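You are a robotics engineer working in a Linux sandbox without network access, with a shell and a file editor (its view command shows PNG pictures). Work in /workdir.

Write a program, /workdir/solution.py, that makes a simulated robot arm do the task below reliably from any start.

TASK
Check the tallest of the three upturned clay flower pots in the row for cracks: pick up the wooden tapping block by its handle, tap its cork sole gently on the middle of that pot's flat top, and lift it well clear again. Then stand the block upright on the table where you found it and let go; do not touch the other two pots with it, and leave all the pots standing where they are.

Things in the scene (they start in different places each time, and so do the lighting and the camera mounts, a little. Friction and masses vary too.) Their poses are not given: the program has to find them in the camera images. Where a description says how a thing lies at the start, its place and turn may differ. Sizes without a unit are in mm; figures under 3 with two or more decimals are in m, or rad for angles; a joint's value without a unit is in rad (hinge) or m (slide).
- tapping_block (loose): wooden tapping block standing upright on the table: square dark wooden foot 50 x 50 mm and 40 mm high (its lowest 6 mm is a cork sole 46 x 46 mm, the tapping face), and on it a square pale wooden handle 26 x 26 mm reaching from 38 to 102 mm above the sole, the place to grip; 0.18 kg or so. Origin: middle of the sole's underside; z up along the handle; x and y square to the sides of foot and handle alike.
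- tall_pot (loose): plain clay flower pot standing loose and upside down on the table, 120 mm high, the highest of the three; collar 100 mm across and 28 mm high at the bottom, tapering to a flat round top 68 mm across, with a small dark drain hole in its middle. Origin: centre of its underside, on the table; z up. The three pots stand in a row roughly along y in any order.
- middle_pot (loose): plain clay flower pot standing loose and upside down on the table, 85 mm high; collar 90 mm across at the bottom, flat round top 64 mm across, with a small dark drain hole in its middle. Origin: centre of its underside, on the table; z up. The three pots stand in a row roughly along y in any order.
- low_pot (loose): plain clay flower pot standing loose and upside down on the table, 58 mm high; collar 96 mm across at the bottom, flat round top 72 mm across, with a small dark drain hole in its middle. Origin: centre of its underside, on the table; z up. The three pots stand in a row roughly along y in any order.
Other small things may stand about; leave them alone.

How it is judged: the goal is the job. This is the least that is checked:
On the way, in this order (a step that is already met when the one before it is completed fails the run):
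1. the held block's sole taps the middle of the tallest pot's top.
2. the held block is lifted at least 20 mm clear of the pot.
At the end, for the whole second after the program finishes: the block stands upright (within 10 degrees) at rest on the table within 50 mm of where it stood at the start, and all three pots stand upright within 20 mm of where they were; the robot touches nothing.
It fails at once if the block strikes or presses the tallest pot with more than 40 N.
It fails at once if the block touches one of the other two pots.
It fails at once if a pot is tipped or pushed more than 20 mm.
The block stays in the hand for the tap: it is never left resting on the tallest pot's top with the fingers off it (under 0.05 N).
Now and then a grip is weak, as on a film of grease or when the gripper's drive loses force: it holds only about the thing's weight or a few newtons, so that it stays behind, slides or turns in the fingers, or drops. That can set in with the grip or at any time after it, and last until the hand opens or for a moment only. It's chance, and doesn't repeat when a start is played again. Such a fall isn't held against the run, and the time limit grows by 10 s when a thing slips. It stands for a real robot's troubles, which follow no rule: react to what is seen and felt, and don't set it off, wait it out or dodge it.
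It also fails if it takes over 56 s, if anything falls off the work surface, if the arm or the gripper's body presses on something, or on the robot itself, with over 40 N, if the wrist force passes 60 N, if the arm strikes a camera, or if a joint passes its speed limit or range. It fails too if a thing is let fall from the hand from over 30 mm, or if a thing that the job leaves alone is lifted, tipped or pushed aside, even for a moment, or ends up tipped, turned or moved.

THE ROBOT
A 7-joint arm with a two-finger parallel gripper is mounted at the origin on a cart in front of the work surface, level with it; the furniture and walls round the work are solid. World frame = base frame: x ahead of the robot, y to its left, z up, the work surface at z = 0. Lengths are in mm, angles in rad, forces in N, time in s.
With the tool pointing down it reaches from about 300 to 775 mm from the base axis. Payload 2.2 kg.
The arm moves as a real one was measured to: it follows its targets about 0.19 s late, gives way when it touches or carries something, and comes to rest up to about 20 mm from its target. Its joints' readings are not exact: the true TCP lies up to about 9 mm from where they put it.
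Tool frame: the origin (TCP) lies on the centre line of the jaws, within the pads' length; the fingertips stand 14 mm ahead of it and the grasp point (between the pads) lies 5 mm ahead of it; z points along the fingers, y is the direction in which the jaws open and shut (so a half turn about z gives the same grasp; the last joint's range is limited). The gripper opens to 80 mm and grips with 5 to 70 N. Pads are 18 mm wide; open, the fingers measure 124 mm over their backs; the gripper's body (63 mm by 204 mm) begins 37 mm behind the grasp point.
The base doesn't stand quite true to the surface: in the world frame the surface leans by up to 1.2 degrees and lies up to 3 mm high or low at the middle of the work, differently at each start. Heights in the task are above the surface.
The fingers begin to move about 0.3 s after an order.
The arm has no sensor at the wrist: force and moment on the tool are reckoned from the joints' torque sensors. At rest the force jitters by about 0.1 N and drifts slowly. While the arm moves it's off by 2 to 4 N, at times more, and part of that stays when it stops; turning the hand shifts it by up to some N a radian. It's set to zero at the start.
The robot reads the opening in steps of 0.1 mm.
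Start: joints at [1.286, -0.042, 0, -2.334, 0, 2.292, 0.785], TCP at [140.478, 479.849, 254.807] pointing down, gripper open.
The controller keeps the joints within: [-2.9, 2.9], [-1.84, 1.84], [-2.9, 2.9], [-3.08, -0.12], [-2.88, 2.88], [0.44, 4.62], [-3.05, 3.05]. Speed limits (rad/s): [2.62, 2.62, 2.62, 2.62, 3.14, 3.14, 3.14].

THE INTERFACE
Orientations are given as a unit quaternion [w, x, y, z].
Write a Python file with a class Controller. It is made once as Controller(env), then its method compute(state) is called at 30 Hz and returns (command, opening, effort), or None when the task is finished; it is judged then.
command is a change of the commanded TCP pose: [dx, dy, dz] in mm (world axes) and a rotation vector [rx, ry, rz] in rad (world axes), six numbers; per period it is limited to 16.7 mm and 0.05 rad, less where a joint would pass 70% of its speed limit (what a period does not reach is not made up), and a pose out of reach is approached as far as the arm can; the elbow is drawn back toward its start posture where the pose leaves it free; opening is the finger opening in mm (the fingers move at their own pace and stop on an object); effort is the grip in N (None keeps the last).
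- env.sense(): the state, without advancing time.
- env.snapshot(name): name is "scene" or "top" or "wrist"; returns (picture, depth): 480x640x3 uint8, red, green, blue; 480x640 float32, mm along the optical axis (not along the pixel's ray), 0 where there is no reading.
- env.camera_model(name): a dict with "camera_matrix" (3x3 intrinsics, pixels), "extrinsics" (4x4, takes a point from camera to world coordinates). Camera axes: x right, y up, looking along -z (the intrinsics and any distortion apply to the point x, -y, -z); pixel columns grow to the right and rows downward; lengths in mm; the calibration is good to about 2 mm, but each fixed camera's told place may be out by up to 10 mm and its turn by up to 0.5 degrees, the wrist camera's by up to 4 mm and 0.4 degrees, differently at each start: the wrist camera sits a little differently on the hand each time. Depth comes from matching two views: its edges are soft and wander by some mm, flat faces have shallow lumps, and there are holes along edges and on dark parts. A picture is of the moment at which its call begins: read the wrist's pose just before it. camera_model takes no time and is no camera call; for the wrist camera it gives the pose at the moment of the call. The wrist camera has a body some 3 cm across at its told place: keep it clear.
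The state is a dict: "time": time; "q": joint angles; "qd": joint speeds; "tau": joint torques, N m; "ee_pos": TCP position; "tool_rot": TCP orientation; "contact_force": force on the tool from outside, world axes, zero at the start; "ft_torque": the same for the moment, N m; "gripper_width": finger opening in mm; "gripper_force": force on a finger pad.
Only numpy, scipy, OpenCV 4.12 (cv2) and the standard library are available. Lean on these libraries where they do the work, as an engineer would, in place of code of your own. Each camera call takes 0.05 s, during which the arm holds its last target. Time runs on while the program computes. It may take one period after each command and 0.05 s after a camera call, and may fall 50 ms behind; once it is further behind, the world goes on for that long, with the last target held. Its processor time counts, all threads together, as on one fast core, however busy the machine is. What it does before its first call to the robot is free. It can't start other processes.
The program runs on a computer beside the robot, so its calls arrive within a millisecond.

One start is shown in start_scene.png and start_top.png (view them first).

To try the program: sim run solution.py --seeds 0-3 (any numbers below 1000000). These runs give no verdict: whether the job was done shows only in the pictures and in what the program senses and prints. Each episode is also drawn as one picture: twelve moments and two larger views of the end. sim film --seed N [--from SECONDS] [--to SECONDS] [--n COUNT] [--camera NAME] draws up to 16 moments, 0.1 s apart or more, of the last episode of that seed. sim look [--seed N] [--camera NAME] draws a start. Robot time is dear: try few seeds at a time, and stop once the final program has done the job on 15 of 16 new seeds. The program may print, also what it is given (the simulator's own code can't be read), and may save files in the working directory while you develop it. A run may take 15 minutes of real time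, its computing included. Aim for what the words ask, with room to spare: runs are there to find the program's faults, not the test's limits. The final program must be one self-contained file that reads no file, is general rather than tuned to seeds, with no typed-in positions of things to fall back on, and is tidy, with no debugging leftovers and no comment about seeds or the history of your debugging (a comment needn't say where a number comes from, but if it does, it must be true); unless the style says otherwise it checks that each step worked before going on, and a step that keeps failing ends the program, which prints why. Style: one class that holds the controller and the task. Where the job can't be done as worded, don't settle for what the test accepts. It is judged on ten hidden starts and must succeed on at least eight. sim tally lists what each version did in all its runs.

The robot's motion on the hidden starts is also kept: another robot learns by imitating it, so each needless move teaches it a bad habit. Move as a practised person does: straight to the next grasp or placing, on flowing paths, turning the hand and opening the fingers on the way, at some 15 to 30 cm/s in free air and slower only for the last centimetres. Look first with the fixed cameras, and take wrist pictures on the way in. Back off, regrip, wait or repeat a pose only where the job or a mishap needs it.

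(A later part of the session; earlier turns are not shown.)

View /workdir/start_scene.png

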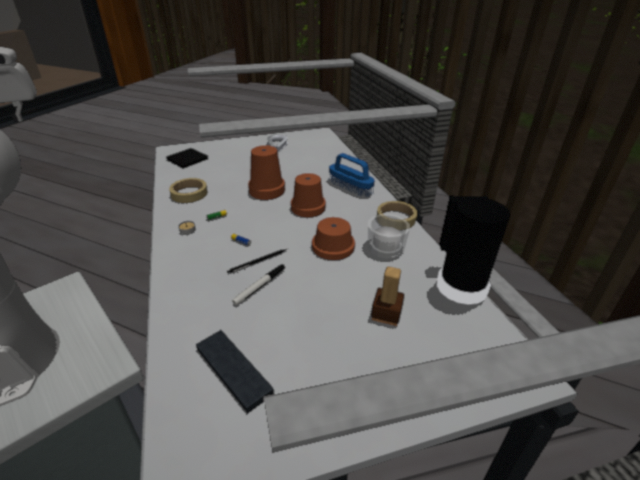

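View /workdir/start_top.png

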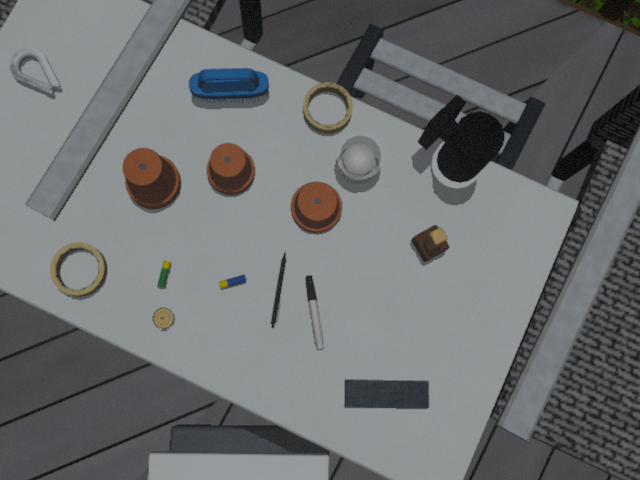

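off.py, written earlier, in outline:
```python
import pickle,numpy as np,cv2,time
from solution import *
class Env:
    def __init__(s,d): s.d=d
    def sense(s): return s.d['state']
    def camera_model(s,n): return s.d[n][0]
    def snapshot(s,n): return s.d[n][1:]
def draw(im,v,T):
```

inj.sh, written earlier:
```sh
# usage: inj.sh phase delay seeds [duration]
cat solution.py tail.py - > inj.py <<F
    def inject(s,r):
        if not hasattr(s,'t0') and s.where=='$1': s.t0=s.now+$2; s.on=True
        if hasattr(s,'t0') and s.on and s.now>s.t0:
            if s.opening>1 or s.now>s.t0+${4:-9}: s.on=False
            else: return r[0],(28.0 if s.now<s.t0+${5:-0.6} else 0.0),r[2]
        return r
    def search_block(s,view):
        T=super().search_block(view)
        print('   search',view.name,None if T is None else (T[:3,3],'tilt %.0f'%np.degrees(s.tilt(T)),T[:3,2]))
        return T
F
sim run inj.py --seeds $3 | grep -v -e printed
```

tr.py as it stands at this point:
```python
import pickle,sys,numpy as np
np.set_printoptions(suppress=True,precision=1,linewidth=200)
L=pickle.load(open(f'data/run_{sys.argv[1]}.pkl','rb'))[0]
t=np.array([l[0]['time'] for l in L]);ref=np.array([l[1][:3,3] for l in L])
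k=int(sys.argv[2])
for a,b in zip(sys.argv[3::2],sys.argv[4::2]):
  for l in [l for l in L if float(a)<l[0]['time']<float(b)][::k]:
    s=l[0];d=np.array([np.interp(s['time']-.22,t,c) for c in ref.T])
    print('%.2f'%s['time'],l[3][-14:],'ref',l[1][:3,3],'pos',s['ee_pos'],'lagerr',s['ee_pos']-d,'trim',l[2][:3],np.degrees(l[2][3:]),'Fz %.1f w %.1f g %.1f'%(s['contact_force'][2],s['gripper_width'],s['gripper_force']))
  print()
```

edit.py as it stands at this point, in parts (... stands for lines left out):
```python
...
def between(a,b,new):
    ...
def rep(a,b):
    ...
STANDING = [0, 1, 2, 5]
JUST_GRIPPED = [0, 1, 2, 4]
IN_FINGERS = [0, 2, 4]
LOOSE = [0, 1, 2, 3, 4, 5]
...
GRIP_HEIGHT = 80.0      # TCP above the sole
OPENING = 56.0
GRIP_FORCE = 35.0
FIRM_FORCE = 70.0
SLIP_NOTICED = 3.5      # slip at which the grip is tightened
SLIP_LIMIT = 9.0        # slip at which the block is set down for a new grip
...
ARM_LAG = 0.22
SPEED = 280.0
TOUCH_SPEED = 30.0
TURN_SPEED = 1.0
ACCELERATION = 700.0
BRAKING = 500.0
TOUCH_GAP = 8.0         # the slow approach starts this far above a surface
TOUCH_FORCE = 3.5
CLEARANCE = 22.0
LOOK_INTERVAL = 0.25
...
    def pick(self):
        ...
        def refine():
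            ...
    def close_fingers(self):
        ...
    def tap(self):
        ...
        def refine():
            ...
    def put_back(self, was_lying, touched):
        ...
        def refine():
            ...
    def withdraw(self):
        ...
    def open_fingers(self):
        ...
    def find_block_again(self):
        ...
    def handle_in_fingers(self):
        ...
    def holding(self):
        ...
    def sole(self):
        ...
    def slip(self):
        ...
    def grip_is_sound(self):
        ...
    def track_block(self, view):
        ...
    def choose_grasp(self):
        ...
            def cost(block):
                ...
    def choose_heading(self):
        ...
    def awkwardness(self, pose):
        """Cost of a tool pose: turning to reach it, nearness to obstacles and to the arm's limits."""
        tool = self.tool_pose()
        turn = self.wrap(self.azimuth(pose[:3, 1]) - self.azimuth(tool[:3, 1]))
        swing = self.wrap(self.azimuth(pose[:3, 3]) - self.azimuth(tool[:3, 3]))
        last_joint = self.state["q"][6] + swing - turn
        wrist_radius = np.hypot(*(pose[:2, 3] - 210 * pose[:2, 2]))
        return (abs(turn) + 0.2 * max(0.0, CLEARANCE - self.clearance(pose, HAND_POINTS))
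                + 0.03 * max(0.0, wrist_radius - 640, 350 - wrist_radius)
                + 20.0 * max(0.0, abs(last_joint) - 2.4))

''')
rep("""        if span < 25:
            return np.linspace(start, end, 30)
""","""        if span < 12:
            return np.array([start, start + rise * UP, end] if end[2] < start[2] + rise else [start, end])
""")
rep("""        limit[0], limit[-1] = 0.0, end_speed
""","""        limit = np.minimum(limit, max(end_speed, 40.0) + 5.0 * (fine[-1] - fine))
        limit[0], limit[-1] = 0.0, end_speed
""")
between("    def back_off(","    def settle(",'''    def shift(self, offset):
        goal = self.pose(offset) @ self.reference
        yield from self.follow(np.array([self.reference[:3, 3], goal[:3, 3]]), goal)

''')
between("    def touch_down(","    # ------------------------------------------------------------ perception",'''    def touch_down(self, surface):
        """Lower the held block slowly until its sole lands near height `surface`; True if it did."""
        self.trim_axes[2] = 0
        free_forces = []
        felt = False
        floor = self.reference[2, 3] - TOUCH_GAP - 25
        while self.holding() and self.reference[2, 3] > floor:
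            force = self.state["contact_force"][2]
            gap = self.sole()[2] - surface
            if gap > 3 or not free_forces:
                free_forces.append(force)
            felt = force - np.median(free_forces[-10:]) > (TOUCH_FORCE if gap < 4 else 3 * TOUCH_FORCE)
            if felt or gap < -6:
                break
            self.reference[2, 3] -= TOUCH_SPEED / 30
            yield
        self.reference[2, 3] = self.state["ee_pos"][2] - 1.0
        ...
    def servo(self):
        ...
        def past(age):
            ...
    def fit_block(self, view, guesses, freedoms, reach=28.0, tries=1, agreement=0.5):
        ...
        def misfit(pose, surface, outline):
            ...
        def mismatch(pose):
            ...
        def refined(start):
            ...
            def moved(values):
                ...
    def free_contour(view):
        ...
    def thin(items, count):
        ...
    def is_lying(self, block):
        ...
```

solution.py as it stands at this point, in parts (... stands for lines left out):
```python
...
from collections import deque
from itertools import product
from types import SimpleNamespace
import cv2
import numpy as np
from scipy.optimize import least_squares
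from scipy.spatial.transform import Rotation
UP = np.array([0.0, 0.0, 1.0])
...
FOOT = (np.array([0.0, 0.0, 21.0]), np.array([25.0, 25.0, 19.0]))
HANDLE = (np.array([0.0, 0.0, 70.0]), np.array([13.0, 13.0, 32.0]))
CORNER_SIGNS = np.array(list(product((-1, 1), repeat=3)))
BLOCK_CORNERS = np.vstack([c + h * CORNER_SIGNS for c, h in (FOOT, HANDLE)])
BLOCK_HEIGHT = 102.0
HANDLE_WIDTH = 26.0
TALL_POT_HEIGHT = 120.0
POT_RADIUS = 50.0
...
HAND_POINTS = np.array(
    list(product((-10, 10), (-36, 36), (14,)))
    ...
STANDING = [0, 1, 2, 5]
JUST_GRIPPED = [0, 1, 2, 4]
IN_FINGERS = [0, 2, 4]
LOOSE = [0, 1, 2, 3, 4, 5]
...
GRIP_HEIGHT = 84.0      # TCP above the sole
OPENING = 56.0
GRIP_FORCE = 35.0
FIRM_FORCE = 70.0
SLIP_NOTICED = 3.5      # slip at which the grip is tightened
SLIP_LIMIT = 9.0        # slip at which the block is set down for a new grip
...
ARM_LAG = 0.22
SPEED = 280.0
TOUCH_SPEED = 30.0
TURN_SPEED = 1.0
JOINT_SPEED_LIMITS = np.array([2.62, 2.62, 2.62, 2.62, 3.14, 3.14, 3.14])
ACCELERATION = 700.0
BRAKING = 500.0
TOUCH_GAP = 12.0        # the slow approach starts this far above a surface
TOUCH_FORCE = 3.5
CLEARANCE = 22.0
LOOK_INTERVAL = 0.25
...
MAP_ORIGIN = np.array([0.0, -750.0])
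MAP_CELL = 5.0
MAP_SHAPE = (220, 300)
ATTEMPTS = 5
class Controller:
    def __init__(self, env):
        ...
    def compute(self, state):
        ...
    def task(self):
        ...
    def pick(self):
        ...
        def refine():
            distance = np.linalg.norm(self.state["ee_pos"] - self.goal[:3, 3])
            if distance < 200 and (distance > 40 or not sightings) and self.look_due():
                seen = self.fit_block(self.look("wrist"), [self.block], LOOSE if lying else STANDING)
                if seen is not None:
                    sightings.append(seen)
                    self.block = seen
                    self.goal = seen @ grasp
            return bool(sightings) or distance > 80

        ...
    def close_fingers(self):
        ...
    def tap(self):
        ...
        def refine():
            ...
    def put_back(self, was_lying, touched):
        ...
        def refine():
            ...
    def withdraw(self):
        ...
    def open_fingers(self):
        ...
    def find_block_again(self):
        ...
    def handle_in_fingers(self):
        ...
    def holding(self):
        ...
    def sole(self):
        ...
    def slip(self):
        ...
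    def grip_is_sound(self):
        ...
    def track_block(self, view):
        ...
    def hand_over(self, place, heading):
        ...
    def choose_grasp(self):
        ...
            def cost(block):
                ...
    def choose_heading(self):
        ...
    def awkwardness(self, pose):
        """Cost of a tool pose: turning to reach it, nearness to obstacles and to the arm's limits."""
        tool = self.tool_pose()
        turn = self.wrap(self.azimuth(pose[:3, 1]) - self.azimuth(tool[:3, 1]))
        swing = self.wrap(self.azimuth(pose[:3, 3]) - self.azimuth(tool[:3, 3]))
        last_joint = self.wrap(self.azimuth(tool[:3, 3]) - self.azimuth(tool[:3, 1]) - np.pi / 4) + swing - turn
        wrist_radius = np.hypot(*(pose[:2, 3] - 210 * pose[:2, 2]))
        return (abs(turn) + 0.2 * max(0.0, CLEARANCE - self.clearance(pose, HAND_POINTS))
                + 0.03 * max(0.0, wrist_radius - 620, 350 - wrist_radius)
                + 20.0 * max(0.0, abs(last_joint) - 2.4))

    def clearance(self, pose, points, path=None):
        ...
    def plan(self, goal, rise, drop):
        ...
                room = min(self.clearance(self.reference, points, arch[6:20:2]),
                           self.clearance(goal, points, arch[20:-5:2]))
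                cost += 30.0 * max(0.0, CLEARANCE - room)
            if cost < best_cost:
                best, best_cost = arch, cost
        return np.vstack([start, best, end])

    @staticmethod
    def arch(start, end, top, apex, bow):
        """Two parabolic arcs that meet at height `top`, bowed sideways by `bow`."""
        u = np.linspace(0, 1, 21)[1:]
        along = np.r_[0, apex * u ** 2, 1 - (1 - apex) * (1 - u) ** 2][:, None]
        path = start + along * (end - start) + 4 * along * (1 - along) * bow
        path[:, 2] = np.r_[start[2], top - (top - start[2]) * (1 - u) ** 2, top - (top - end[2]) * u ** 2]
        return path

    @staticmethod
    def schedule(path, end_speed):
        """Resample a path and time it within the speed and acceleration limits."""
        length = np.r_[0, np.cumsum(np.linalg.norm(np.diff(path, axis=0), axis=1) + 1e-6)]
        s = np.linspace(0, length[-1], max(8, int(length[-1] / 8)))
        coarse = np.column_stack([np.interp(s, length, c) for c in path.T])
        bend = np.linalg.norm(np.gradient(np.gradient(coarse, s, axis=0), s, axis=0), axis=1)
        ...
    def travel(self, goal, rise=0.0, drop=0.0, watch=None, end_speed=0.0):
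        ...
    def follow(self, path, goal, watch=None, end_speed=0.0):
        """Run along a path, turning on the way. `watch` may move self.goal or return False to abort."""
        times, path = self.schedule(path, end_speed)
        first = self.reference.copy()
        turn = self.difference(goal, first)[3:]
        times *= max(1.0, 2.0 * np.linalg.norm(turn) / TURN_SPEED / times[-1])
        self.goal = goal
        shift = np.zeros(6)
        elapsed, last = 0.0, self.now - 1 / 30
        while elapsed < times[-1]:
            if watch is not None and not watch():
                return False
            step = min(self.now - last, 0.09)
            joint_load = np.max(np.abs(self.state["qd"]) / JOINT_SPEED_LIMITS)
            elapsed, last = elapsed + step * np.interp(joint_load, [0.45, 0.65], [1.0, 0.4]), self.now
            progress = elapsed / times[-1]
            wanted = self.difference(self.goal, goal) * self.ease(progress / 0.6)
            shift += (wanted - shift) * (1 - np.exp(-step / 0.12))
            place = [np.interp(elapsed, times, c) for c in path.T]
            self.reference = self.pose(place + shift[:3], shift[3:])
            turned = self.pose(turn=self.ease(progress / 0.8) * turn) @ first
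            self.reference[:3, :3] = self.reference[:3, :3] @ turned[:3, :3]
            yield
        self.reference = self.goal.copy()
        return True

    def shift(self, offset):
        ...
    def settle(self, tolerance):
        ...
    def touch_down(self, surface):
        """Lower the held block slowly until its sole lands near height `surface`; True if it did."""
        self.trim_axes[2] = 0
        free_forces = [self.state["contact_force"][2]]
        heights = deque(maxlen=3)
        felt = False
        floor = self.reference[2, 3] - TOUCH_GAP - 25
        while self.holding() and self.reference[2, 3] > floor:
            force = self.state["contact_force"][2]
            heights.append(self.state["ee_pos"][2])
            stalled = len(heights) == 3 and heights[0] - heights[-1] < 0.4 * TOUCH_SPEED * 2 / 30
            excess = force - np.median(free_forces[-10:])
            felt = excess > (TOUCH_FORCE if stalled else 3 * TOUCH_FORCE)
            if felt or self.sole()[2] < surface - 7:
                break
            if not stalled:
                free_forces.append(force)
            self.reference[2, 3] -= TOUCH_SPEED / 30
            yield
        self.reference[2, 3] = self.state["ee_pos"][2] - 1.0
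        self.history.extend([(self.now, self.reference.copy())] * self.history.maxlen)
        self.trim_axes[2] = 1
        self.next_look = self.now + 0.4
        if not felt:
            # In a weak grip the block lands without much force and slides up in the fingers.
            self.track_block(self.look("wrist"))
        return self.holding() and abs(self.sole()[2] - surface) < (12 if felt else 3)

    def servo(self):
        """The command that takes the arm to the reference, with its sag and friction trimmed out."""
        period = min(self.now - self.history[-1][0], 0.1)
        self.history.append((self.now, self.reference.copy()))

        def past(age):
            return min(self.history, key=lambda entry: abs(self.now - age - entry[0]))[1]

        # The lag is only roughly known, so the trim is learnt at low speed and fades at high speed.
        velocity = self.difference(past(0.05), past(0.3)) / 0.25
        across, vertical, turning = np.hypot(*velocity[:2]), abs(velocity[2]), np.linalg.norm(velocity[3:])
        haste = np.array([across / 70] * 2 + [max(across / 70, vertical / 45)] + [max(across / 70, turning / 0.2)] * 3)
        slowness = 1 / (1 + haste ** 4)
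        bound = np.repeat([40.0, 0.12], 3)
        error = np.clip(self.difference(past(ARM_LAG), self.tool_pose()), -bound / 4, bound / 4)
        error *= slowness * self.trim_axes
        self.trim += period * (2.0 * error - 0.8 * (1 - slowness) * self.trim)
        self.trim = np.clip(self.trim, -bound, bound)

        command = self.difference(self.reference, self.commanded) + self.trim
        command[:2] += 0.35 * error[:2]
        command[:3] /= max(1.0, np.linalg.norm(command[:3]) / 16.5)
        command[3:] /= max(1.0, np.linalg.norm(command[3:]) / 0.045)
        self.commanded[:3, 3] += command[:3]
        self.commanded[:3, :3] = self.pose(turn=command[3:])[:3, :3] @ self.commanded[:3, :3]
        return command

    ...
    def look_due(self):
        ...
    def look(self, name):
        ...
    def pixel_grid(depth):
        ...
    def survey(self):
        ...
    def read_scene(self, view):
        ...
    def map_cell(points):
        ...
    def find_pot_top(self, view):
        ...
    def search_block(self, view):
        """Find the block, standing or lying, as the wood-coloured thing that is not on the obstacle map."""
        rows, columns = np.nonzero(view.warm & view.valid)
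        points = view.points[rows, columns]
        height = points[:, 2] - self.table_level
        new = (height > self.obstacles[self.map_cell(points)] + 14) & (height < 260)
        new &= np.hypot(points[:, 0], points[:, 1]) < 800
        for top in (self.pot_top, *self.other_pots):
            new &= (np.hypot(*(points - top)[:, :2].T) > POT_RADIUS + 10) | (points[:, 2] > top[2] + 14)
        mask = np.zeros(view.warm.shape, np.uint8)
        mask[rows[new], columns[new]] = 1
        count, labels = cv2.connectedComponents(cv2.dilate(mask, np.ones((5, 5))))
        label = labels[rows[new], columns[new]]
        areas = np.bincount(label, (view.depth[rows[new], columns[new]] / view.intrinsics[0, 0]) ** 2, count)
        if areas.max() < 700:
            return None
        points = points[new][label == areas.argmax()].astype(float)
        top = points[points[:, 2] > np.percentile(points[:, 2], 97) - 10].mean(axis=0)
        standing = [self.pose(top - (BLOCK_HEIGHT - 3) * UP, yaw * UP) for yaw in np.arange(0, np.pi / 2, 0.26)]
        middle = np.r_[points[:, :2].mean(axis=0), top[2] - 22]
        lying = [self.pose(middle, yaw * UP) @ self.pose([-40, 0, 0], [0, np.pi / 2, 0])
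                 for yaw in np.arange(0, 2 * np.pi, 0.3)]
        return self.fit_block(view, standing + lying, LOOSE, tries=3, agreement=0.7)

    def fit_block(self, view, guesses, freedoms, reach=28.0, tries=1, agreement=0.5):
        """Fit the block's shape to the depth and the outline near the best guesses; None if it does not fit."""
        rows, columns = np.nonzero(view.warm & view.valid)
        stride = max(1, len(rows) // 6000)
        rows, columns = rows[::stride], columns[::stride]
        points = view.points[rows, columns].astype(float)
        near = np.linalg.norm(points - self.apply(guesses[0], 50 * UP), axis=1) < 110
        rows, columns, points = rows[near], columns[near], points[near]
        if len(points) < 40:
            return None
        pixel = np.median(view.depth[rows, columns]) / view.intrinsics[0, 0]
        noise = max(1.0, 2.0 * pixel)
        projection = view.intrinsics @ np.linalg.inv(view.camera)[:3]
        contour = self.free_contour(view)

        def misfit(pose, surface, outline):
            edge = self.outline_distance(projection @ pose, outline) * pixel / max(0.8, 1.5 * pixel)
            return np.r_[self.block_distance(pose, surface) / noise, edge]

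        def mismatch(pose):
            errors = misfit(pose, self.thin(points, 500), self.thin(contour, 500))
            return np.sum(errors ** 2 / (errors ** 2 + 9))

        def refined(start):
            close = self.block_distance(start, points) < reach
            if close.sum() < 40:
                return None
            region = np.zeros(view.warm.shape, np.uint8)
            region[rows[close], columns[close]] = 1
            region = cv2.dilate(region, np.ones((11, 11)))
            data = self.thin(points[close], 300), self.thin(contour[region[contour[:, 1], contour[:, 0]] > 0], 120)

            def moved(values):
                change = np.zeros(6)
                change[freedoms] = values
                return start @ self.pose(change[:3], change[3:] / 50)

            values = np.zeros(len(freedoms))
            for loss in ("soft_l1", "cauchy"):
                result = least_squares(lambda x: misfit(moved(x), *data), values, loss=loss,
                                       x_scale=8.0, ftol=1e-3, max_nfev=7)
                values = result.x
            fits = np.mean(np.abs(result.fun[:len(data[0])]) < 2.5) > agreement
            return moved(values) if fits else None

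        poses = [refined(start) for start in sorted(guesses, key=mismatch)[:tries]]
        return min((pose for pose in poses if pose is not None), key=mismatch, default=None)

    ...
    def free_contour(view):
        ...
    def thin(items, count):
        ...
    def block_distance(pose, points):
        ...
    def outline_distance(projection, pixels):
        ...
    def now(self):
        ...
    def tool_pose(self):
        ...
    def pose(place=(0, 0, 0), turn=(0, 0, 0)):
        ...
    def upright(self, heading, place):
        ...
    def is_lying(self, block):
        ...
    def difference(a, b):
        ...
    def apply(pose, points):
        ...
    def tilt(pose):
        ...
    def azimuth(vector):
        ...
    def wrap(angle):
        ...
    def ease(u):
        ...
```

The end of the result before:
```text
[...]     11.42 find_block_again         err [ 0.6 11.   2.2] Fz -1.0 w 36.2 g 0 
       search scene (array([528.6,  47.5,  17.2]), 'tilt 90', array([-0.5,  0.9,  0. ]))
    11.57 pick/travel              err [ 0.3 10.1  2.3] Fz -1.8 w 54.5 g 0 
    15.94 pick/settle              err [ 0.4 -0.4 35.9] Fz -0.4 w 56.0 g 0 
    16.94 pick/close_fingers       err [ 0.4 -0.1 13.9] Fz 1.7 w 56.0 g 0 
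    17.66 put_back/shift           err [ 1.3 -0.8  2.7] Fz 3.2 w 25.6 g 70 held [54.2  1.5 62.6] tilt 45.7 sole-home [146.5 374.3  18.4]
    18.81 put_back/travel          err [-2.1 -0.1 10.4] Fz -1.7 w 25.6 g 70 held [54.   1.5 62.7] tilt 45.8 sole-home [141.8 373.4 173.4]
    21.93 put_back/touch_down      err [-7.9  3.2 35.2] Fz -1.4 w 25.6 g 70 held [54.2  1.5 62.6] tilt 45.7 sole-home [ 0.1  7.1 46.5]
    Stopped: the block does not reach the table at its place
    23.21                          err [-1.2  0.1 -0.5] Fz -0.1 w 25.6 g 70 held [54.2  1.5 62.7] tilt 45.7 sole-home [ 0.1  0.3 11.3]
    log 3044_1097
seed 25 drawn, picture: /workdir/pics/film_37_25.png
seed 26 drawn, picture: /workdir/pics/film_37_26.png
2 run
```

```bash
cd /workdir; cat > v.py <<'E'
import pickle,sys
from off import *
from types import SimpleNamespace
L,P,ev=pickle.load(open(f'data/run_{sys.argv[1]}.pkl','rb'))
o=[]
for i,t,T,q,tool in ev:
    if t>float(sys.argv[2]):
        print(i,'%.2f'%t,None if T is None else (T[:3,3],T[:3,2].round(2).tolist()),tool[:3,3],tool[:3,2])
        if i<len(P):
            n,st,m,im,z=P[i];v=SimpleNamespace(camera=m['extrinsics']@np.diag([1,-1,-1,1]),intrinsics=m['camera_matrix'])
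            o.append(cv2.putText(cv2.resize(draw(im,v,T),(480,360)),str(i),(5,25),0,.8,(0,0,255),2))
o=o[:12]
while len(o)%4:o.append(o[0]*0)
cv2.imwrite('o.png',np.vstack([np.hstack(o[i:i+4]) for i in range(0,len(o),4)]))
E
python3 v.py 3260_771 9
```

View /workdir/o.png

View /workdir/pics/film_37_25.png

```text
16 9.95 (array([ 384.5, -320.7,   30.3]), [0.96, 0.21, 0.16]) [ 527.3 -331.8  105.6] [-0.  0. -1.]
17 10.10 (array([ 384.4, -320.2,   30.8]), [0.97, 0.2, 0.16]) [ 527.3 -331.6  105.5] [-0.  0. -1.]
18 10.90 (array([ 383.6, -322.1,   33.1]), [0.97, 0.22, 0.13]) [ 528.5 -334.7  170.3] [ 0.  0. -1.]
19 11.22 (array([ 383.7, -322.1,   32.9]), [0.96, 0.22, 0.14]) [ 523.9 -333.4  175.4] [ 0.  0. -1.]
20 11.53 (array([ 383.8, -321.5,   33. ]), [0.96, 0.24, 0.15]) [ 516.1 -330.2  172.6] [-0.  0. -1.]
21 11.85 (array([ 384.3, -320.3,   33.3]), [0.95, 0.25, 0.15]) [ 499.3 -319.5  174.7] [-0.1 -0.  -1. ]
22 12.17 (array([ 384.8, -318.6,   33.3]), [0.96, 0.25, 0.15]) [ 479.2 -308.8  163.5] [-0.1 -0.1 -1. ]
23 12.48 (array([ 385.1, -317.3,   33.6]), [0.95, 0.27, 0.14]) [ 464.3 -297.5  141.8] [-0.2 -0.1 -1. ]
24 12.80 (array([ 385.7, -316. ,   33.3]), [0.95, 0.27, 0.15]) [ 459.1 -291.7  110.1] [-0.2 -0.1 -1. ]
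25 15.95 (array([ 389.1, -317.1,   20.8]), [0.95, 0.22, 0.21]) [ 466.3 -292.4   47.6] [-0.3 -0.1 -0.9]
26 16.09 (array([ 388.4, -316.8,   21.3]), [0.96, 0.22, 0.19]) [ 466.3 -292.4   47.6] [-0.3 -0.1 -0.9]
27 16.22 (array([ 388.5, -316.8,   21.5]), [0.96, 0.22, 0.19]) [ 466.2 -292.6   47.6] [-0.3 -0.1 -0.9]
28 16.38 (array([ 388.1, -314.8,   21.1]), [0.96, 0.19, 0.2]) [ 466.  -293.    47.6] [-0.3 -0.1 -0.9]
29 16.50 (array([ 388.6, -316.6,   21.4]), [0.96, 0.22, 0.19]) [ 465.9 -293.2   47.6] [-0.3 -0.1 -0.9]
30 16.65 (array([ 387.9, -313.2,   21.2]), [0.96, 0.2, 0.19]) [ 465.9 -293.2   47.6] [-0.3 -0.1 -0.9]
31 16.77 (array([ 388.5, -316.8,   21.3]), [0.96, 0.22, 0.2]) [ 465.9 -293.2   47.6] [-0.3 -0.1 -0.9]
32 16.92 (array([ 388.7, -316.7,   21.1]), [0.95, 0.22, 0.2]) [ 465.9 -293.2   47.6] [-0.3 -0.1 -0.9]
```

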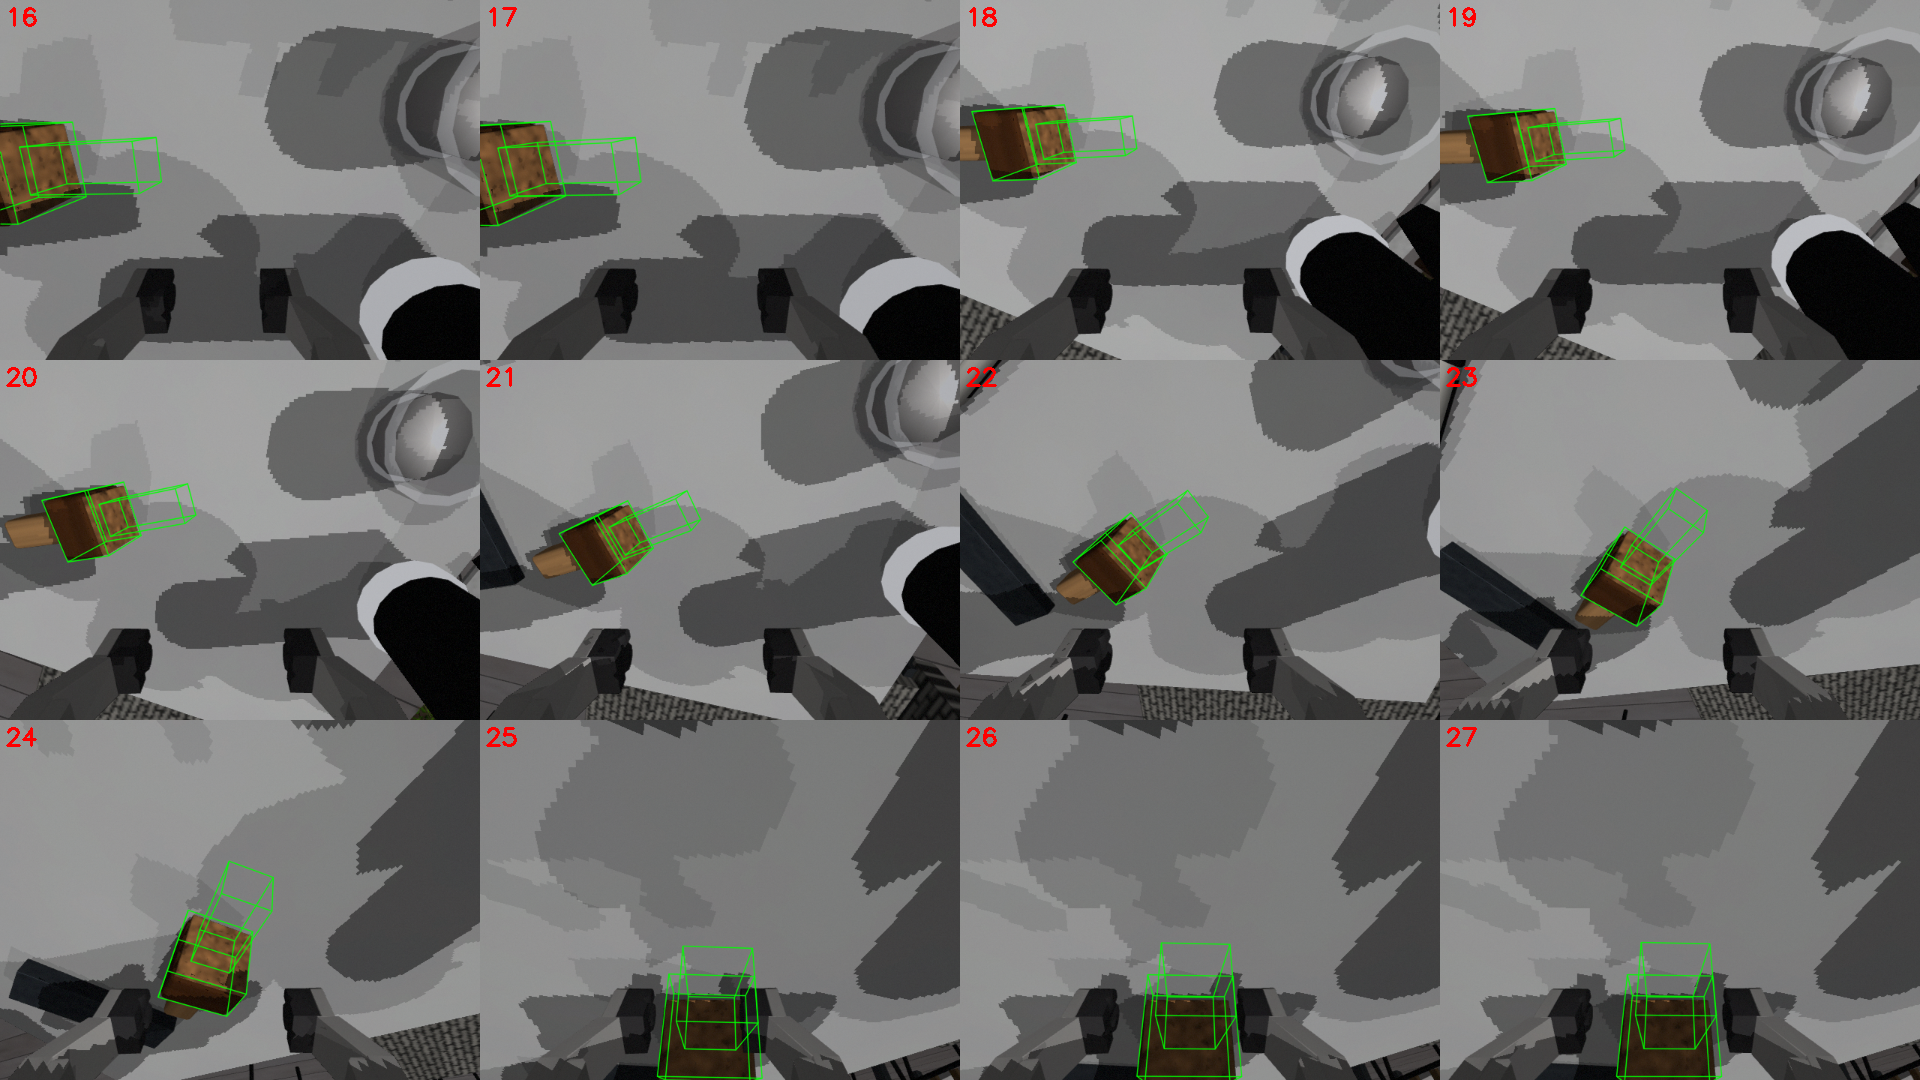

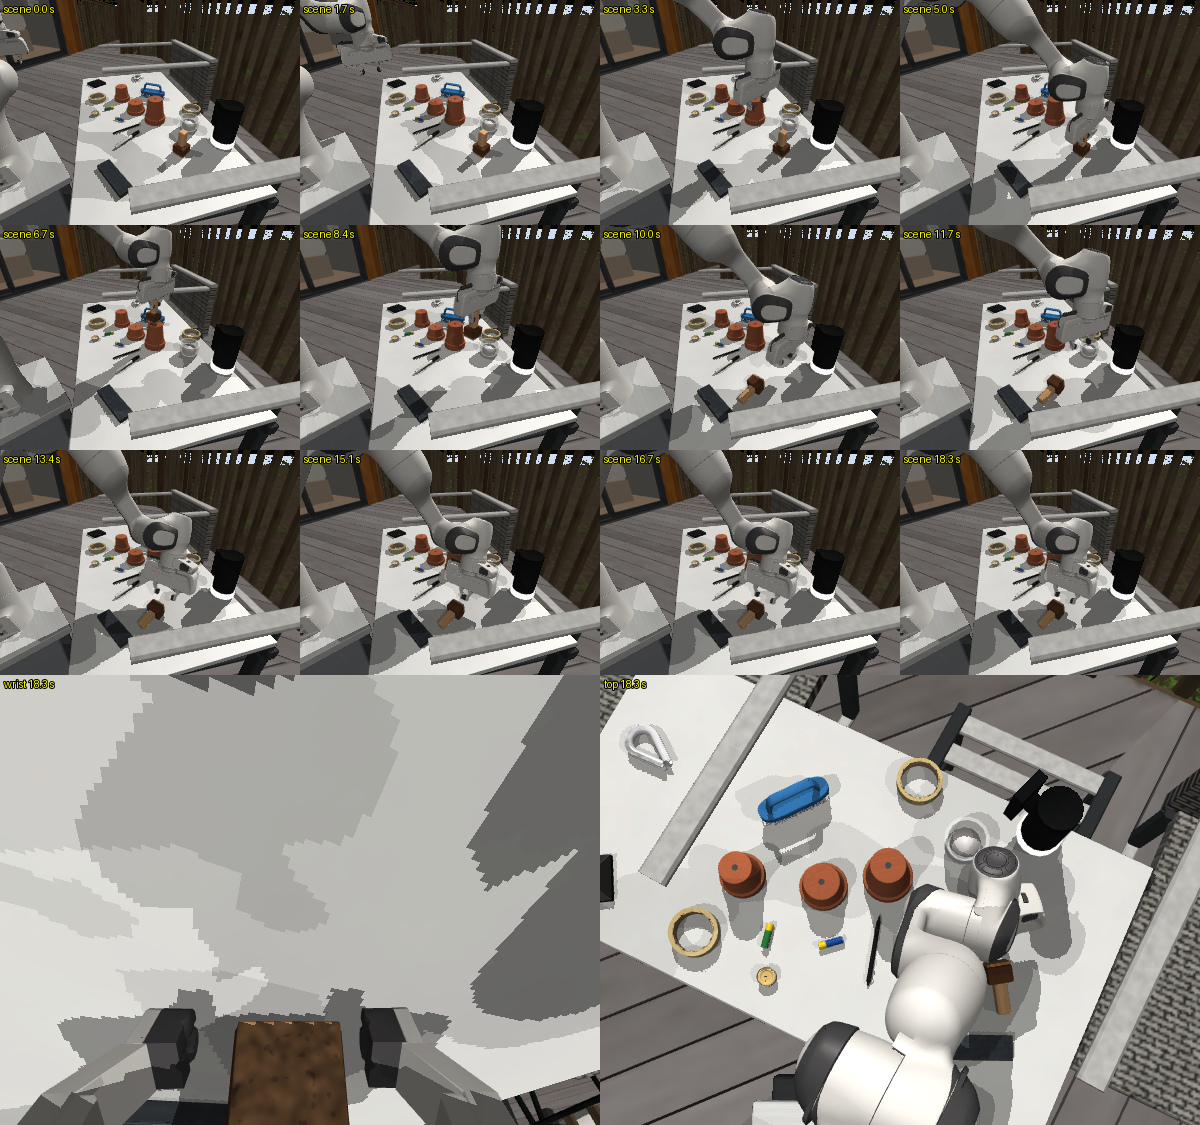

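```bash
cd /workdir; cat edlib.py - > e4.py <<'E'
rep('''            if distance < 200 and (distance > 40 or not sightings) and self.look_due():
                seen = self.fit_block(self.look("wrist"), [self.block], LOOSE if lying else STANDING)
''','''            last_chance = distance < 70 and not sightings
            if last_chance or (40 < distance < 200 and self.look_due()):
                seen = self.fit_block(self.look("wrist"), [self.block], LOOSE if lying else STANDING, whole=True)
''')
rep("return bool(sightings) or distance > 80","return bool(sightings) or not last_chance")
rep("LOOSE, tries=3, agreement=0.7)","LOOSE, tries=4, whole=True)")
rep('''reach=28.0, tries=1, agreement=0.5):
        """Fit the block's shape to the depth and the outline near the best guesses; None if it does not fit."""
''','''reach=28.0, tries=1, whole=False):
        """Fit the block's shape to the depth and the outline near the best guesses; None if it does not fit.

        With `whole`, a fit counts only if both the foot and the handle are seen.
        """
''')
rep('''            fits = np.mean(np.abs(result.fun[:len(data[0])]) < 2.5) > agreement
            return moved(values) if fits else None
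''','''            pose = moved(values)
            on_block = np.abs(self.block_distance(pose, data[0])) < 2.5 * noise
            along = ((data[0][on_block] - pose[:3, 3]) @ pose[:3, 2])
            if whole and min(np.mean(along < 42), np.mean(along > 65)) < 0.08:
                return None
            return pose if on_block.mean() > (0.65 if whole else 0.5) else None
''')
rep('''            along = ((data[0][on_block] - pose[:3, 3]) @ pose[:3, 2])
            if whole and min(np.mean(along < 42), np.mean(along > 65)) < 0.08:''','''            along = (data[0] - pose[:3, 3]) @ pose[:3, 2]
            if whole and min(np.mean(on_block & (along < 44)), np.mean(on_block & (along > 62))) < 0.06:''')
between("        bound = np.repeat([40.0","        command = self.difference(self.reference, self.commanded)",'''        error = self.difference(past(ARM_LAG), self.tool_pose()) * self.trim_axes
        usual = np.repeat([16.0, 0.05 + 0.08 * turning], 3)
        unusual = error - np.clip(error, -usual, usual)
        error = (error - unusual) * slowness
        self.trim += period * (2.0 * error - 0.8 * (1 - slowness) * self.trim)

        # Errors beyond the usual come from commands that a joint's speed limit cut short.
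        surplus = self.trim - np.clip(self.trim, -usual, usual)
        self.trim -= surplus
        self.commanded = self.displaced(self.commanded, -surplus - 2.5 * period * unusual)

''')
between("        self.commanded[:3, 3] += command[:3]","        return command","        self.commanded = self.displaced(self.commanded, command)\n")
rep('''    @staticmethod
    def apply(''','''    def displaced(self, pose, change):
        """The pose after a shift and a rotation vector, both in world axes."""
        result = self.pose(pose[:3, 3] + change[:3], change[3:])
        result[:3, :3] = result[:3, :3] @ pose[:3, :3]
        return result

    @staticmethod
    def apply(''')
between("            self.reference = self.pose(place + shift[:3]","            yield\n        self.reference = self.goal",'''            nominal = self.displaced(first, np.r_[place - first[:3, 3], self.ease(progress / 0.8) * turn])
            self.reference = self.displaced(nominal, shift)
''')
rep("place = [np.interp(elapsed, times, c) for c in path.T]","place = np.array([np.interp(elapsed, times, c) for c in path.T])")
rep("floor = self.reference[2, 3] - TOUCH_GAP - 25","floor = self.reference[2, 3] - TOUCH_GAP - 50")
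rep('''            felt = excess > (TOUCH_FORCE if stalled else 3 * TOUCH_FORCE)
            if felt or self.sole()[2] < surface - 7:
                break
            if not stalled:
                free_forces.append(force)
            self.reference[2, 3] -= TOUCH_SPEED / 30
''','''            gap = self.sole()[2] - surface
            felt = excess > (TOUCH_FORCE if stalled and gap < 8 else 3 * TOUCH_FORCE)
            if felt or gap < -7:
                break
            if not stalled:
                free_forces.append(force)
            off_centre = np.linalg.norm((self.state["ee_pos"] - self.reference[:3, 3])[:2])
            self.reference[2, 3] -= TOUCH_SPEED / 30 * np.interp(off_centre, [6, 14], [1.0, 0.4])
''')
rep('''        return (abs(turn) + 0.2 * max''','''        outward = np.r_[pose[:2, 3], 0] / np.hypot(*pose[:2, 3])
        along_forearm = pose[:3, 2] @ (outward - UP) / np.sqrt(2)    # the wrist is singular at 1
        return (abs(turn) + 15.0 * max(0.0, along_forearm - 0.85)
                + 0.2 * max''')
open('solution.py','w').write(s)
E
python3 e4.py; rm data/run_*; bash inj.sh tap/travel 0.75 23; bash inj.sh put_back/travel 1.0 25-26; bash inj.sh pick/close_fingers 0 27 9 9
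```

```text
seed 23: ran (32.91 s, 0.47 s of it while the program computed)
  peaks (forces smoothed over 0.04 s; joint_speed as a share of its limit): {'wrist_N': 4.91, 'joint_speed': 0.7}
     0.05 pick/travel              err [-0.5  0.6 -0. ] Fz 0.0 w 80.5 g 0 
     4.08 pick/close_fingers       err [0.3 1.7 3.3] Fz 1.5 w 56.0 g 0 
     4.80 tap/travel               err [ 3.3 -2.5 -4.2] Fz -1.2 w 25.9 g 35 held [ 0.8  1.3 79.2] tilt 3.1 sole-home [ 4.4 -0.8  1.4]
    The grip gave way on the way to the pot.
     6.07 put_back/travel          err [ -6.1 -31.2  -6.9] Fz 1.1 w 27.8 g 0 held [-16.3   1.3 100. ] tilt 3.8 sole-home [ 64.8 137.6 131.8]
    The block slipped out of the fingers.
     6.58 find_block_again/open_fingers err [22.8 48.4 -1.1] Fz -0.1 w 20.4 g 0 
       search wrist (array([ 511.3, -208. ,   42.2]), 'tilt 102', array([-1. ,  0.1, -0.2]))
     7.33 find_block_again         err [ 4.   0.2 -1.7] Fz 0.5 w 36.2 g 0 
       search wrist (array([ 511.5, -208.1,   42.5]), 'tilt 102', array([-1. ,  0.1, -0.2]))
     7.50 pick/travel              err [ 4.1 -0.3 -1.8] Fz 0.3 w 52.5 g 0 
    11.85 pick/close_fingers       err [ 0.3 -0.4  3.9] Fz 4.0 w 56.0 g 0 
    12.57 put_back/shift           err [ 1.  -1.3 -0.5] Fz 3.3 w 26.0 g 68 held [70.2 -0.  44.6] tilt 59.8 sole-home [-21.3 120.   26.3]
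    13.72 put_back/travel          err [-1.6  2.9 -4.9] Fz 1.4 w 26.0 g 68 held [70. -0. 45.] tilt 59.5 sole-home [-23.7 122.4 172.2]
    18.25 put_back/touch_down      err [0.  0.2 3.5] Fz -4.1 w 26.0 g 68 held [70.1 -0.  44.4] tilt 59.7 sole-home [-0.6  1.1 14.5]
    19.12 withdraw/open_fingers    err [-0.3 -0.4  1. ] Fz 0.8 w 26.0 g 68 
    19.58 withdraw/shift           err [ 0.7 -2.2  2.6] Fz -3.2 w 38.5 g 0 
       search wrist (array([ 519. , -324.8,   11.3]), 'tilt 1', array([0., 0., 1.]))
    20.48 find_block_again         err [5.2 0.4 1.4] Fz -2.1 w 56.0 g 0 
       search wrist (array([ 519.9, -325.2,   11.4]), 'tilt 1', array([0., 0., 1.]))
    20.65 pick/shift               err [4.8 0.2 1.9] Fz -2.1 w 56.0 g 0 
    21.12 pick/travel              err [ 2.3  0.1 -7.7] Fz -3.5 w 56.0 g 0 
    23.19 pick/settle              err [-0.1  3.5  6.5] Fz 0.3 w 56.0 g 0 
    23.23 pick/close_fingers       err [0.6 3.4 5.5] Fz 0.8 w 56.0 g 0 
    23.94 tap/travel               err [ 2.3 -0.  -1.5] Fz 2.9 w 25.9 g 35 held [-5.1  1.4 82.3] tilt 2.3 sole-home [-3.4 -9.6  0.8]
    26.07 tap/touch_down           err [-12.6  13.   16.1] Fz -0.9 w 25.9 g 35 held [-4.7  1.4 82.5] tilt 2.0 sole-pot [-14.   15.8  27.7]
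    27.04 put_back/travel          err [3.1 0.8 0.2] Fz 3.1 w 25.9 g 35 held [-4.7  1.4 82.5] tilt 2.0 sole-pot [3.2 1.  1.8]
    29.31 put_back/touch_down      err [-7.   7.7 15.6] Fz -0.7 w 25.9 g 35 held [-5.1  1.4 82.3] tilt 2.3 sole-home [-9.5  8.4 26.9]
    30.21 withdraw/open_fingers    err [-0.8  2.3  1. ] Fz 12.5 w 25.9 g 35 
    30.68 withdraw/shift           err [ 3.7 -0.3  4.1] Fz 0.2 w 38.3 g 0 
    Tapped the tallest pot and stood the block back.
    31.52                          err [ 3.2 -1.3  3.1] Fz 0.3 w 56.0 g 0 
    log 2980_845
seed 23 drawn, picture: /workdir/pics/film_38_23.png
1 run
seed 25: ran (24.92 s, 0.48 s of it while the program computed)
  peaks (forces smoothed over 0.04 s; joint_speed as a share of its limit): {'wrist_N': 3.66, 'joint_speed': 0.68}
     0.05 pick/travel              err [-0.5  0.6  0. ] Fz 0.0 w 80.5 g 0 
     4.09 pick/close_fingers       err [0.4 2.5 2.6] Fz 0.8 w 56.0 g 0 
     4.81 tap/travel               err [ 3.3 -2.3 -4.4] Fz -0.4 w 25.9 g 35 held [ 0.6 -1.2 79.7] tilt 2.3 sole-home [ 2.2 -1.4  0.7]
     6.59 tap/touch_down           err [-1.2  6.3 14.5] Fz -0.4 w 25.9 g 35 held [ 1.5 -1.2 80. ] tilt 1.7 sole-pot [-1.8  8.  25.6]
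     7.16 put_back/travel          err [ 0.8 -1.1  0.2] Fz 5.8 w 25.9 g 35 held [ 1.5 -1.2 80. ] tilt 1.7 sole-pot [ 0.5 -1.   1.5]
    The block slipped out of the fingers.
     9.19 find_block_again/open_fingers err [-0.7  3.2  5.2] Fz 1.6 w 23.3 g 0 
       search wrist None
       search scene (array([ 408.4, -294. ,   30.1]), 'tilt 100', array([-1. ,  0.1, -0.2]))
    10.11 find_block_again         err [ 2.2  1.7 -1.9] Fz 1.0 w 36.2 g 0 
       search scene (array([ 408.4, -294.7,   30.5]), 'tilt 100', array([-1. ,  0.1, -0.2]))
    10.28 pick/shift               err [ 2.2  1.7 -2.6] Fz 1.3 w 55.9 g 0 
    10.98 pick/travel              err [  7.8  -4.1 -11.2] Fz 0.6 w 56.0 g 0 
    15.03 pick/close_fingers       err [-0.1 -0.4  3.2] Fz 1.4 w 56.0 g 0 
    15.75 put_back/shift           err [ 0.6 -0.9 -0.7] Fz 2.2 w 25.6 g 70 held [70.4 -1.  44.2] tilt 60.1 sole-home [-112.7   39.6   28.7]
    16.90 put_back/travel          err [-2.   2.6 -5.8] Fz -1.5 w 25.6 g 70 held [70.3 -1.  44.4] tilt 59.8 sole-home [-114.8   42.9  174.1]
    21.28 put_back/touch_down      err [-0.4 -0.4  3.3] Fz 1.4 w 25.6 g 70 held [70.6 -1.  44.3] tilt 60.0 sole-home [-0.2 -0.1 14.3]
    22.18 withdraw/open_fingers    err [ 0.  -1.8  1. ] Fz 4.4 w 25.6 g 70 
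    22.65 withdraw/shift           err [ 1.9 -3.1  4.3] Fz 2.2 w 38.0 g 0 
    Tapped the tallest pot and stood the block back.
    23.50                          err [ 5.1 -1.3 -2.6] Fz 1.8 w 56.0 g 0 
    log 3260_771
seed 26: stopped at 18.97 s: the arm or the gripper's body pressed on something with over 40 N (gripper body/arm wrist3 on tall_pot_c2) (18.97 s, 0.38 s of it while the program computed)
  peaks (forces smoothed over 0.04 s; joint_speed as a share of its limit): {'wrist_N': 41.58, 'joint_speed': 0.6}
     0.05 pick/travel              err [-0.5  0.6 -0. ] Fz 0.0 w 80.5 g 0 
     4.00 pick/settle              err [-1.4  3.4  9.5] Fz -0.3 w 56.0 g 0 
     4.07 pick/close_fingers       err [-0.6  2.3  4.5] Fz -0.7 w 56.0 g 0 
     4.78 tap/travel               err [ 1.5 -1.3 -4. ] Fz -0.7 w 25.9 g 35 held [-2.1  0.5 79.6] tilt 2.0 sole-home [ 0.4 -2.8  1.1]
     7.67 tap/touch_down           err [-9.8  4.9  3.9] Fz -3.0 w 25.9 g 35 held [-1.4  0.5 80. ] tilt 1.4 sole-pot [-8.5  7.2 15.3]
     8.33 put_back/travel          err [0.  2.1 0.2] Fz 1.4 w 25.9 g 35 held [-1.4  0.5 80. ] tilt 1.4 sole-pot [0.2 2.3 0. ]
    The block slipped out of the fingers.
    10.37 find_block_again/open_fingers err [14.8 34.6 10. ] Fz -1.4 w 23.3 g 0 
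       search wrist None
       search scene (array([521.8,  43.4,  21.1]), 'tilt 90', array([ 0.9, -0.5,  0. ]))
    11.17 find_block_again         err [-2.5  4.9  2.8] Fz -0.4 w 36.2 g 0 
       search scene (array([522.1,  43.3,  21.3]), 'tilt 89', array([ 0.9, -0.4,  0. ]))
    11.32 pick/travel              err [-3.   4.1  2.9] Fz -0.9 w 54.5 g 0 
    The wrist camera does not see the block where it was expected.
       search wrist (array([546.2,  -6.2,  31.2]), 'tilt 101', array([ 0.4,  0.9, -0.2]))
    14.23 find_block_again         err [-2.4  1.4 10.8] Fz 0.8 w 56.0 g 0 
       search wrist (array([545.3,  -5.8,  31.4]), 'tilt 101', array([ 0.4,  0.9, -0.2]))
    14.43 pick/shift               err [-0.3  1.8 -4.4] Fz -1.1 w 56.0 g 0 
    15.31 pick/travel              err [ 5.9  0.5 -3.9] Fz -1.5 w 56.0 g 0 
    18.93 pick/settle              err [ 5.2 -1.4 41.9] Fz 38.1 w 56.0 g 0 
seed 25 drawn, picture: /workdir/pics/film_40_25.png
seed 26 drawn, picture: /workdir/pics/film_40_26.png
2 run
seed 27: ran (16.23 s, 0.28 s of it while the program computed)
  peaks (forces smoothed over 0.04 s; joint_speed as a share of its limit): {'wrist_N': 4.56, 'joint_speed': 0.33}
     0.05 pick/travel              err [-0.5  0.6  0. ] Fz 0.0 w 80.5 g 0 
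     4.28 pick/close_fingers       err [-0.1  1.   4.6] Fz 0.0 w 56.0 g 0 
    The fingers did not get a firm hold of the handle.
     5.48 find_block_again/open_fingers err [ 3.4 -1.2 -3.4] Fz 0.8 w 28.0 g 0 
       search wrist (array([ 557.9, -379.3,    3.4]), 'tilt 1', array([-0.,  0.,  1.]))
     5.97 find_block_again         err [ 3.8 -1.4 -3.6] Fz 0.5 w 37.2 g 0 
       search wrist (array([ 558.5, -380.5,    3.4]), 'tilt 2', array([-0.,  0.,  1.]))
     6.28 pick/travel              err [ 2.7 -0.9 -2.4] Fz 0.5 w 53.6 g 0 
     6.38 pick/close_fingers       err [ 2.5 -0.8 -1.8] Fz -0.2 w 56.0 g 0 
     7.09 tap/travel               err [ 2.9 -1.2 -0.5] Fz -1.6 w 26.4 g 34 held [-1.1  1.9 82.6] tilt 0.6 sole-home [ 4.3 -5.1  1.3]
     9.69 tap/touch_down           err [-8.8  3.   6.1] Fz -0.6 w 26.4 g 34 held [-0.3  1.9 82.8] tilt 1.2 sole-pot [-7.1  4.7 17.4]
    10.26 put_back/travel          err [ 1.8 -0.5  0.2] Fz 2.4 w 26.4 g 33 held [-0.3  1.9 82.8] tilt 1.2 sole-pot [ 2.3 -0.2  0.7]
    13.06 put_back/touch_down      err [-1.8  2.5  1.7] Fz -1.6 w 26.4 g 34 held [-1.4  1.9 82.7] tilt 0.3 sole-home [-3.5  2.3 12.7]
    13.56 withdraw/open_fingers    err [ 0.8 -1.   1. ] Fz 9.7 w 26.4 g 34 
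    14.03 withdraw/shift           err [ 1.9 -0.2 -0.2] Fz -0.3 w 38.8 g 0 
    Tapped the tallest pot and stood the block back.
    14.88                          err [ 5.7 -3.5 -5.4] Fz -0.6 w 56.0 g 0 
    log 2974_1144
seed 27 drawn, picture: /workdir/pics/film_41_27.png
1 run
```

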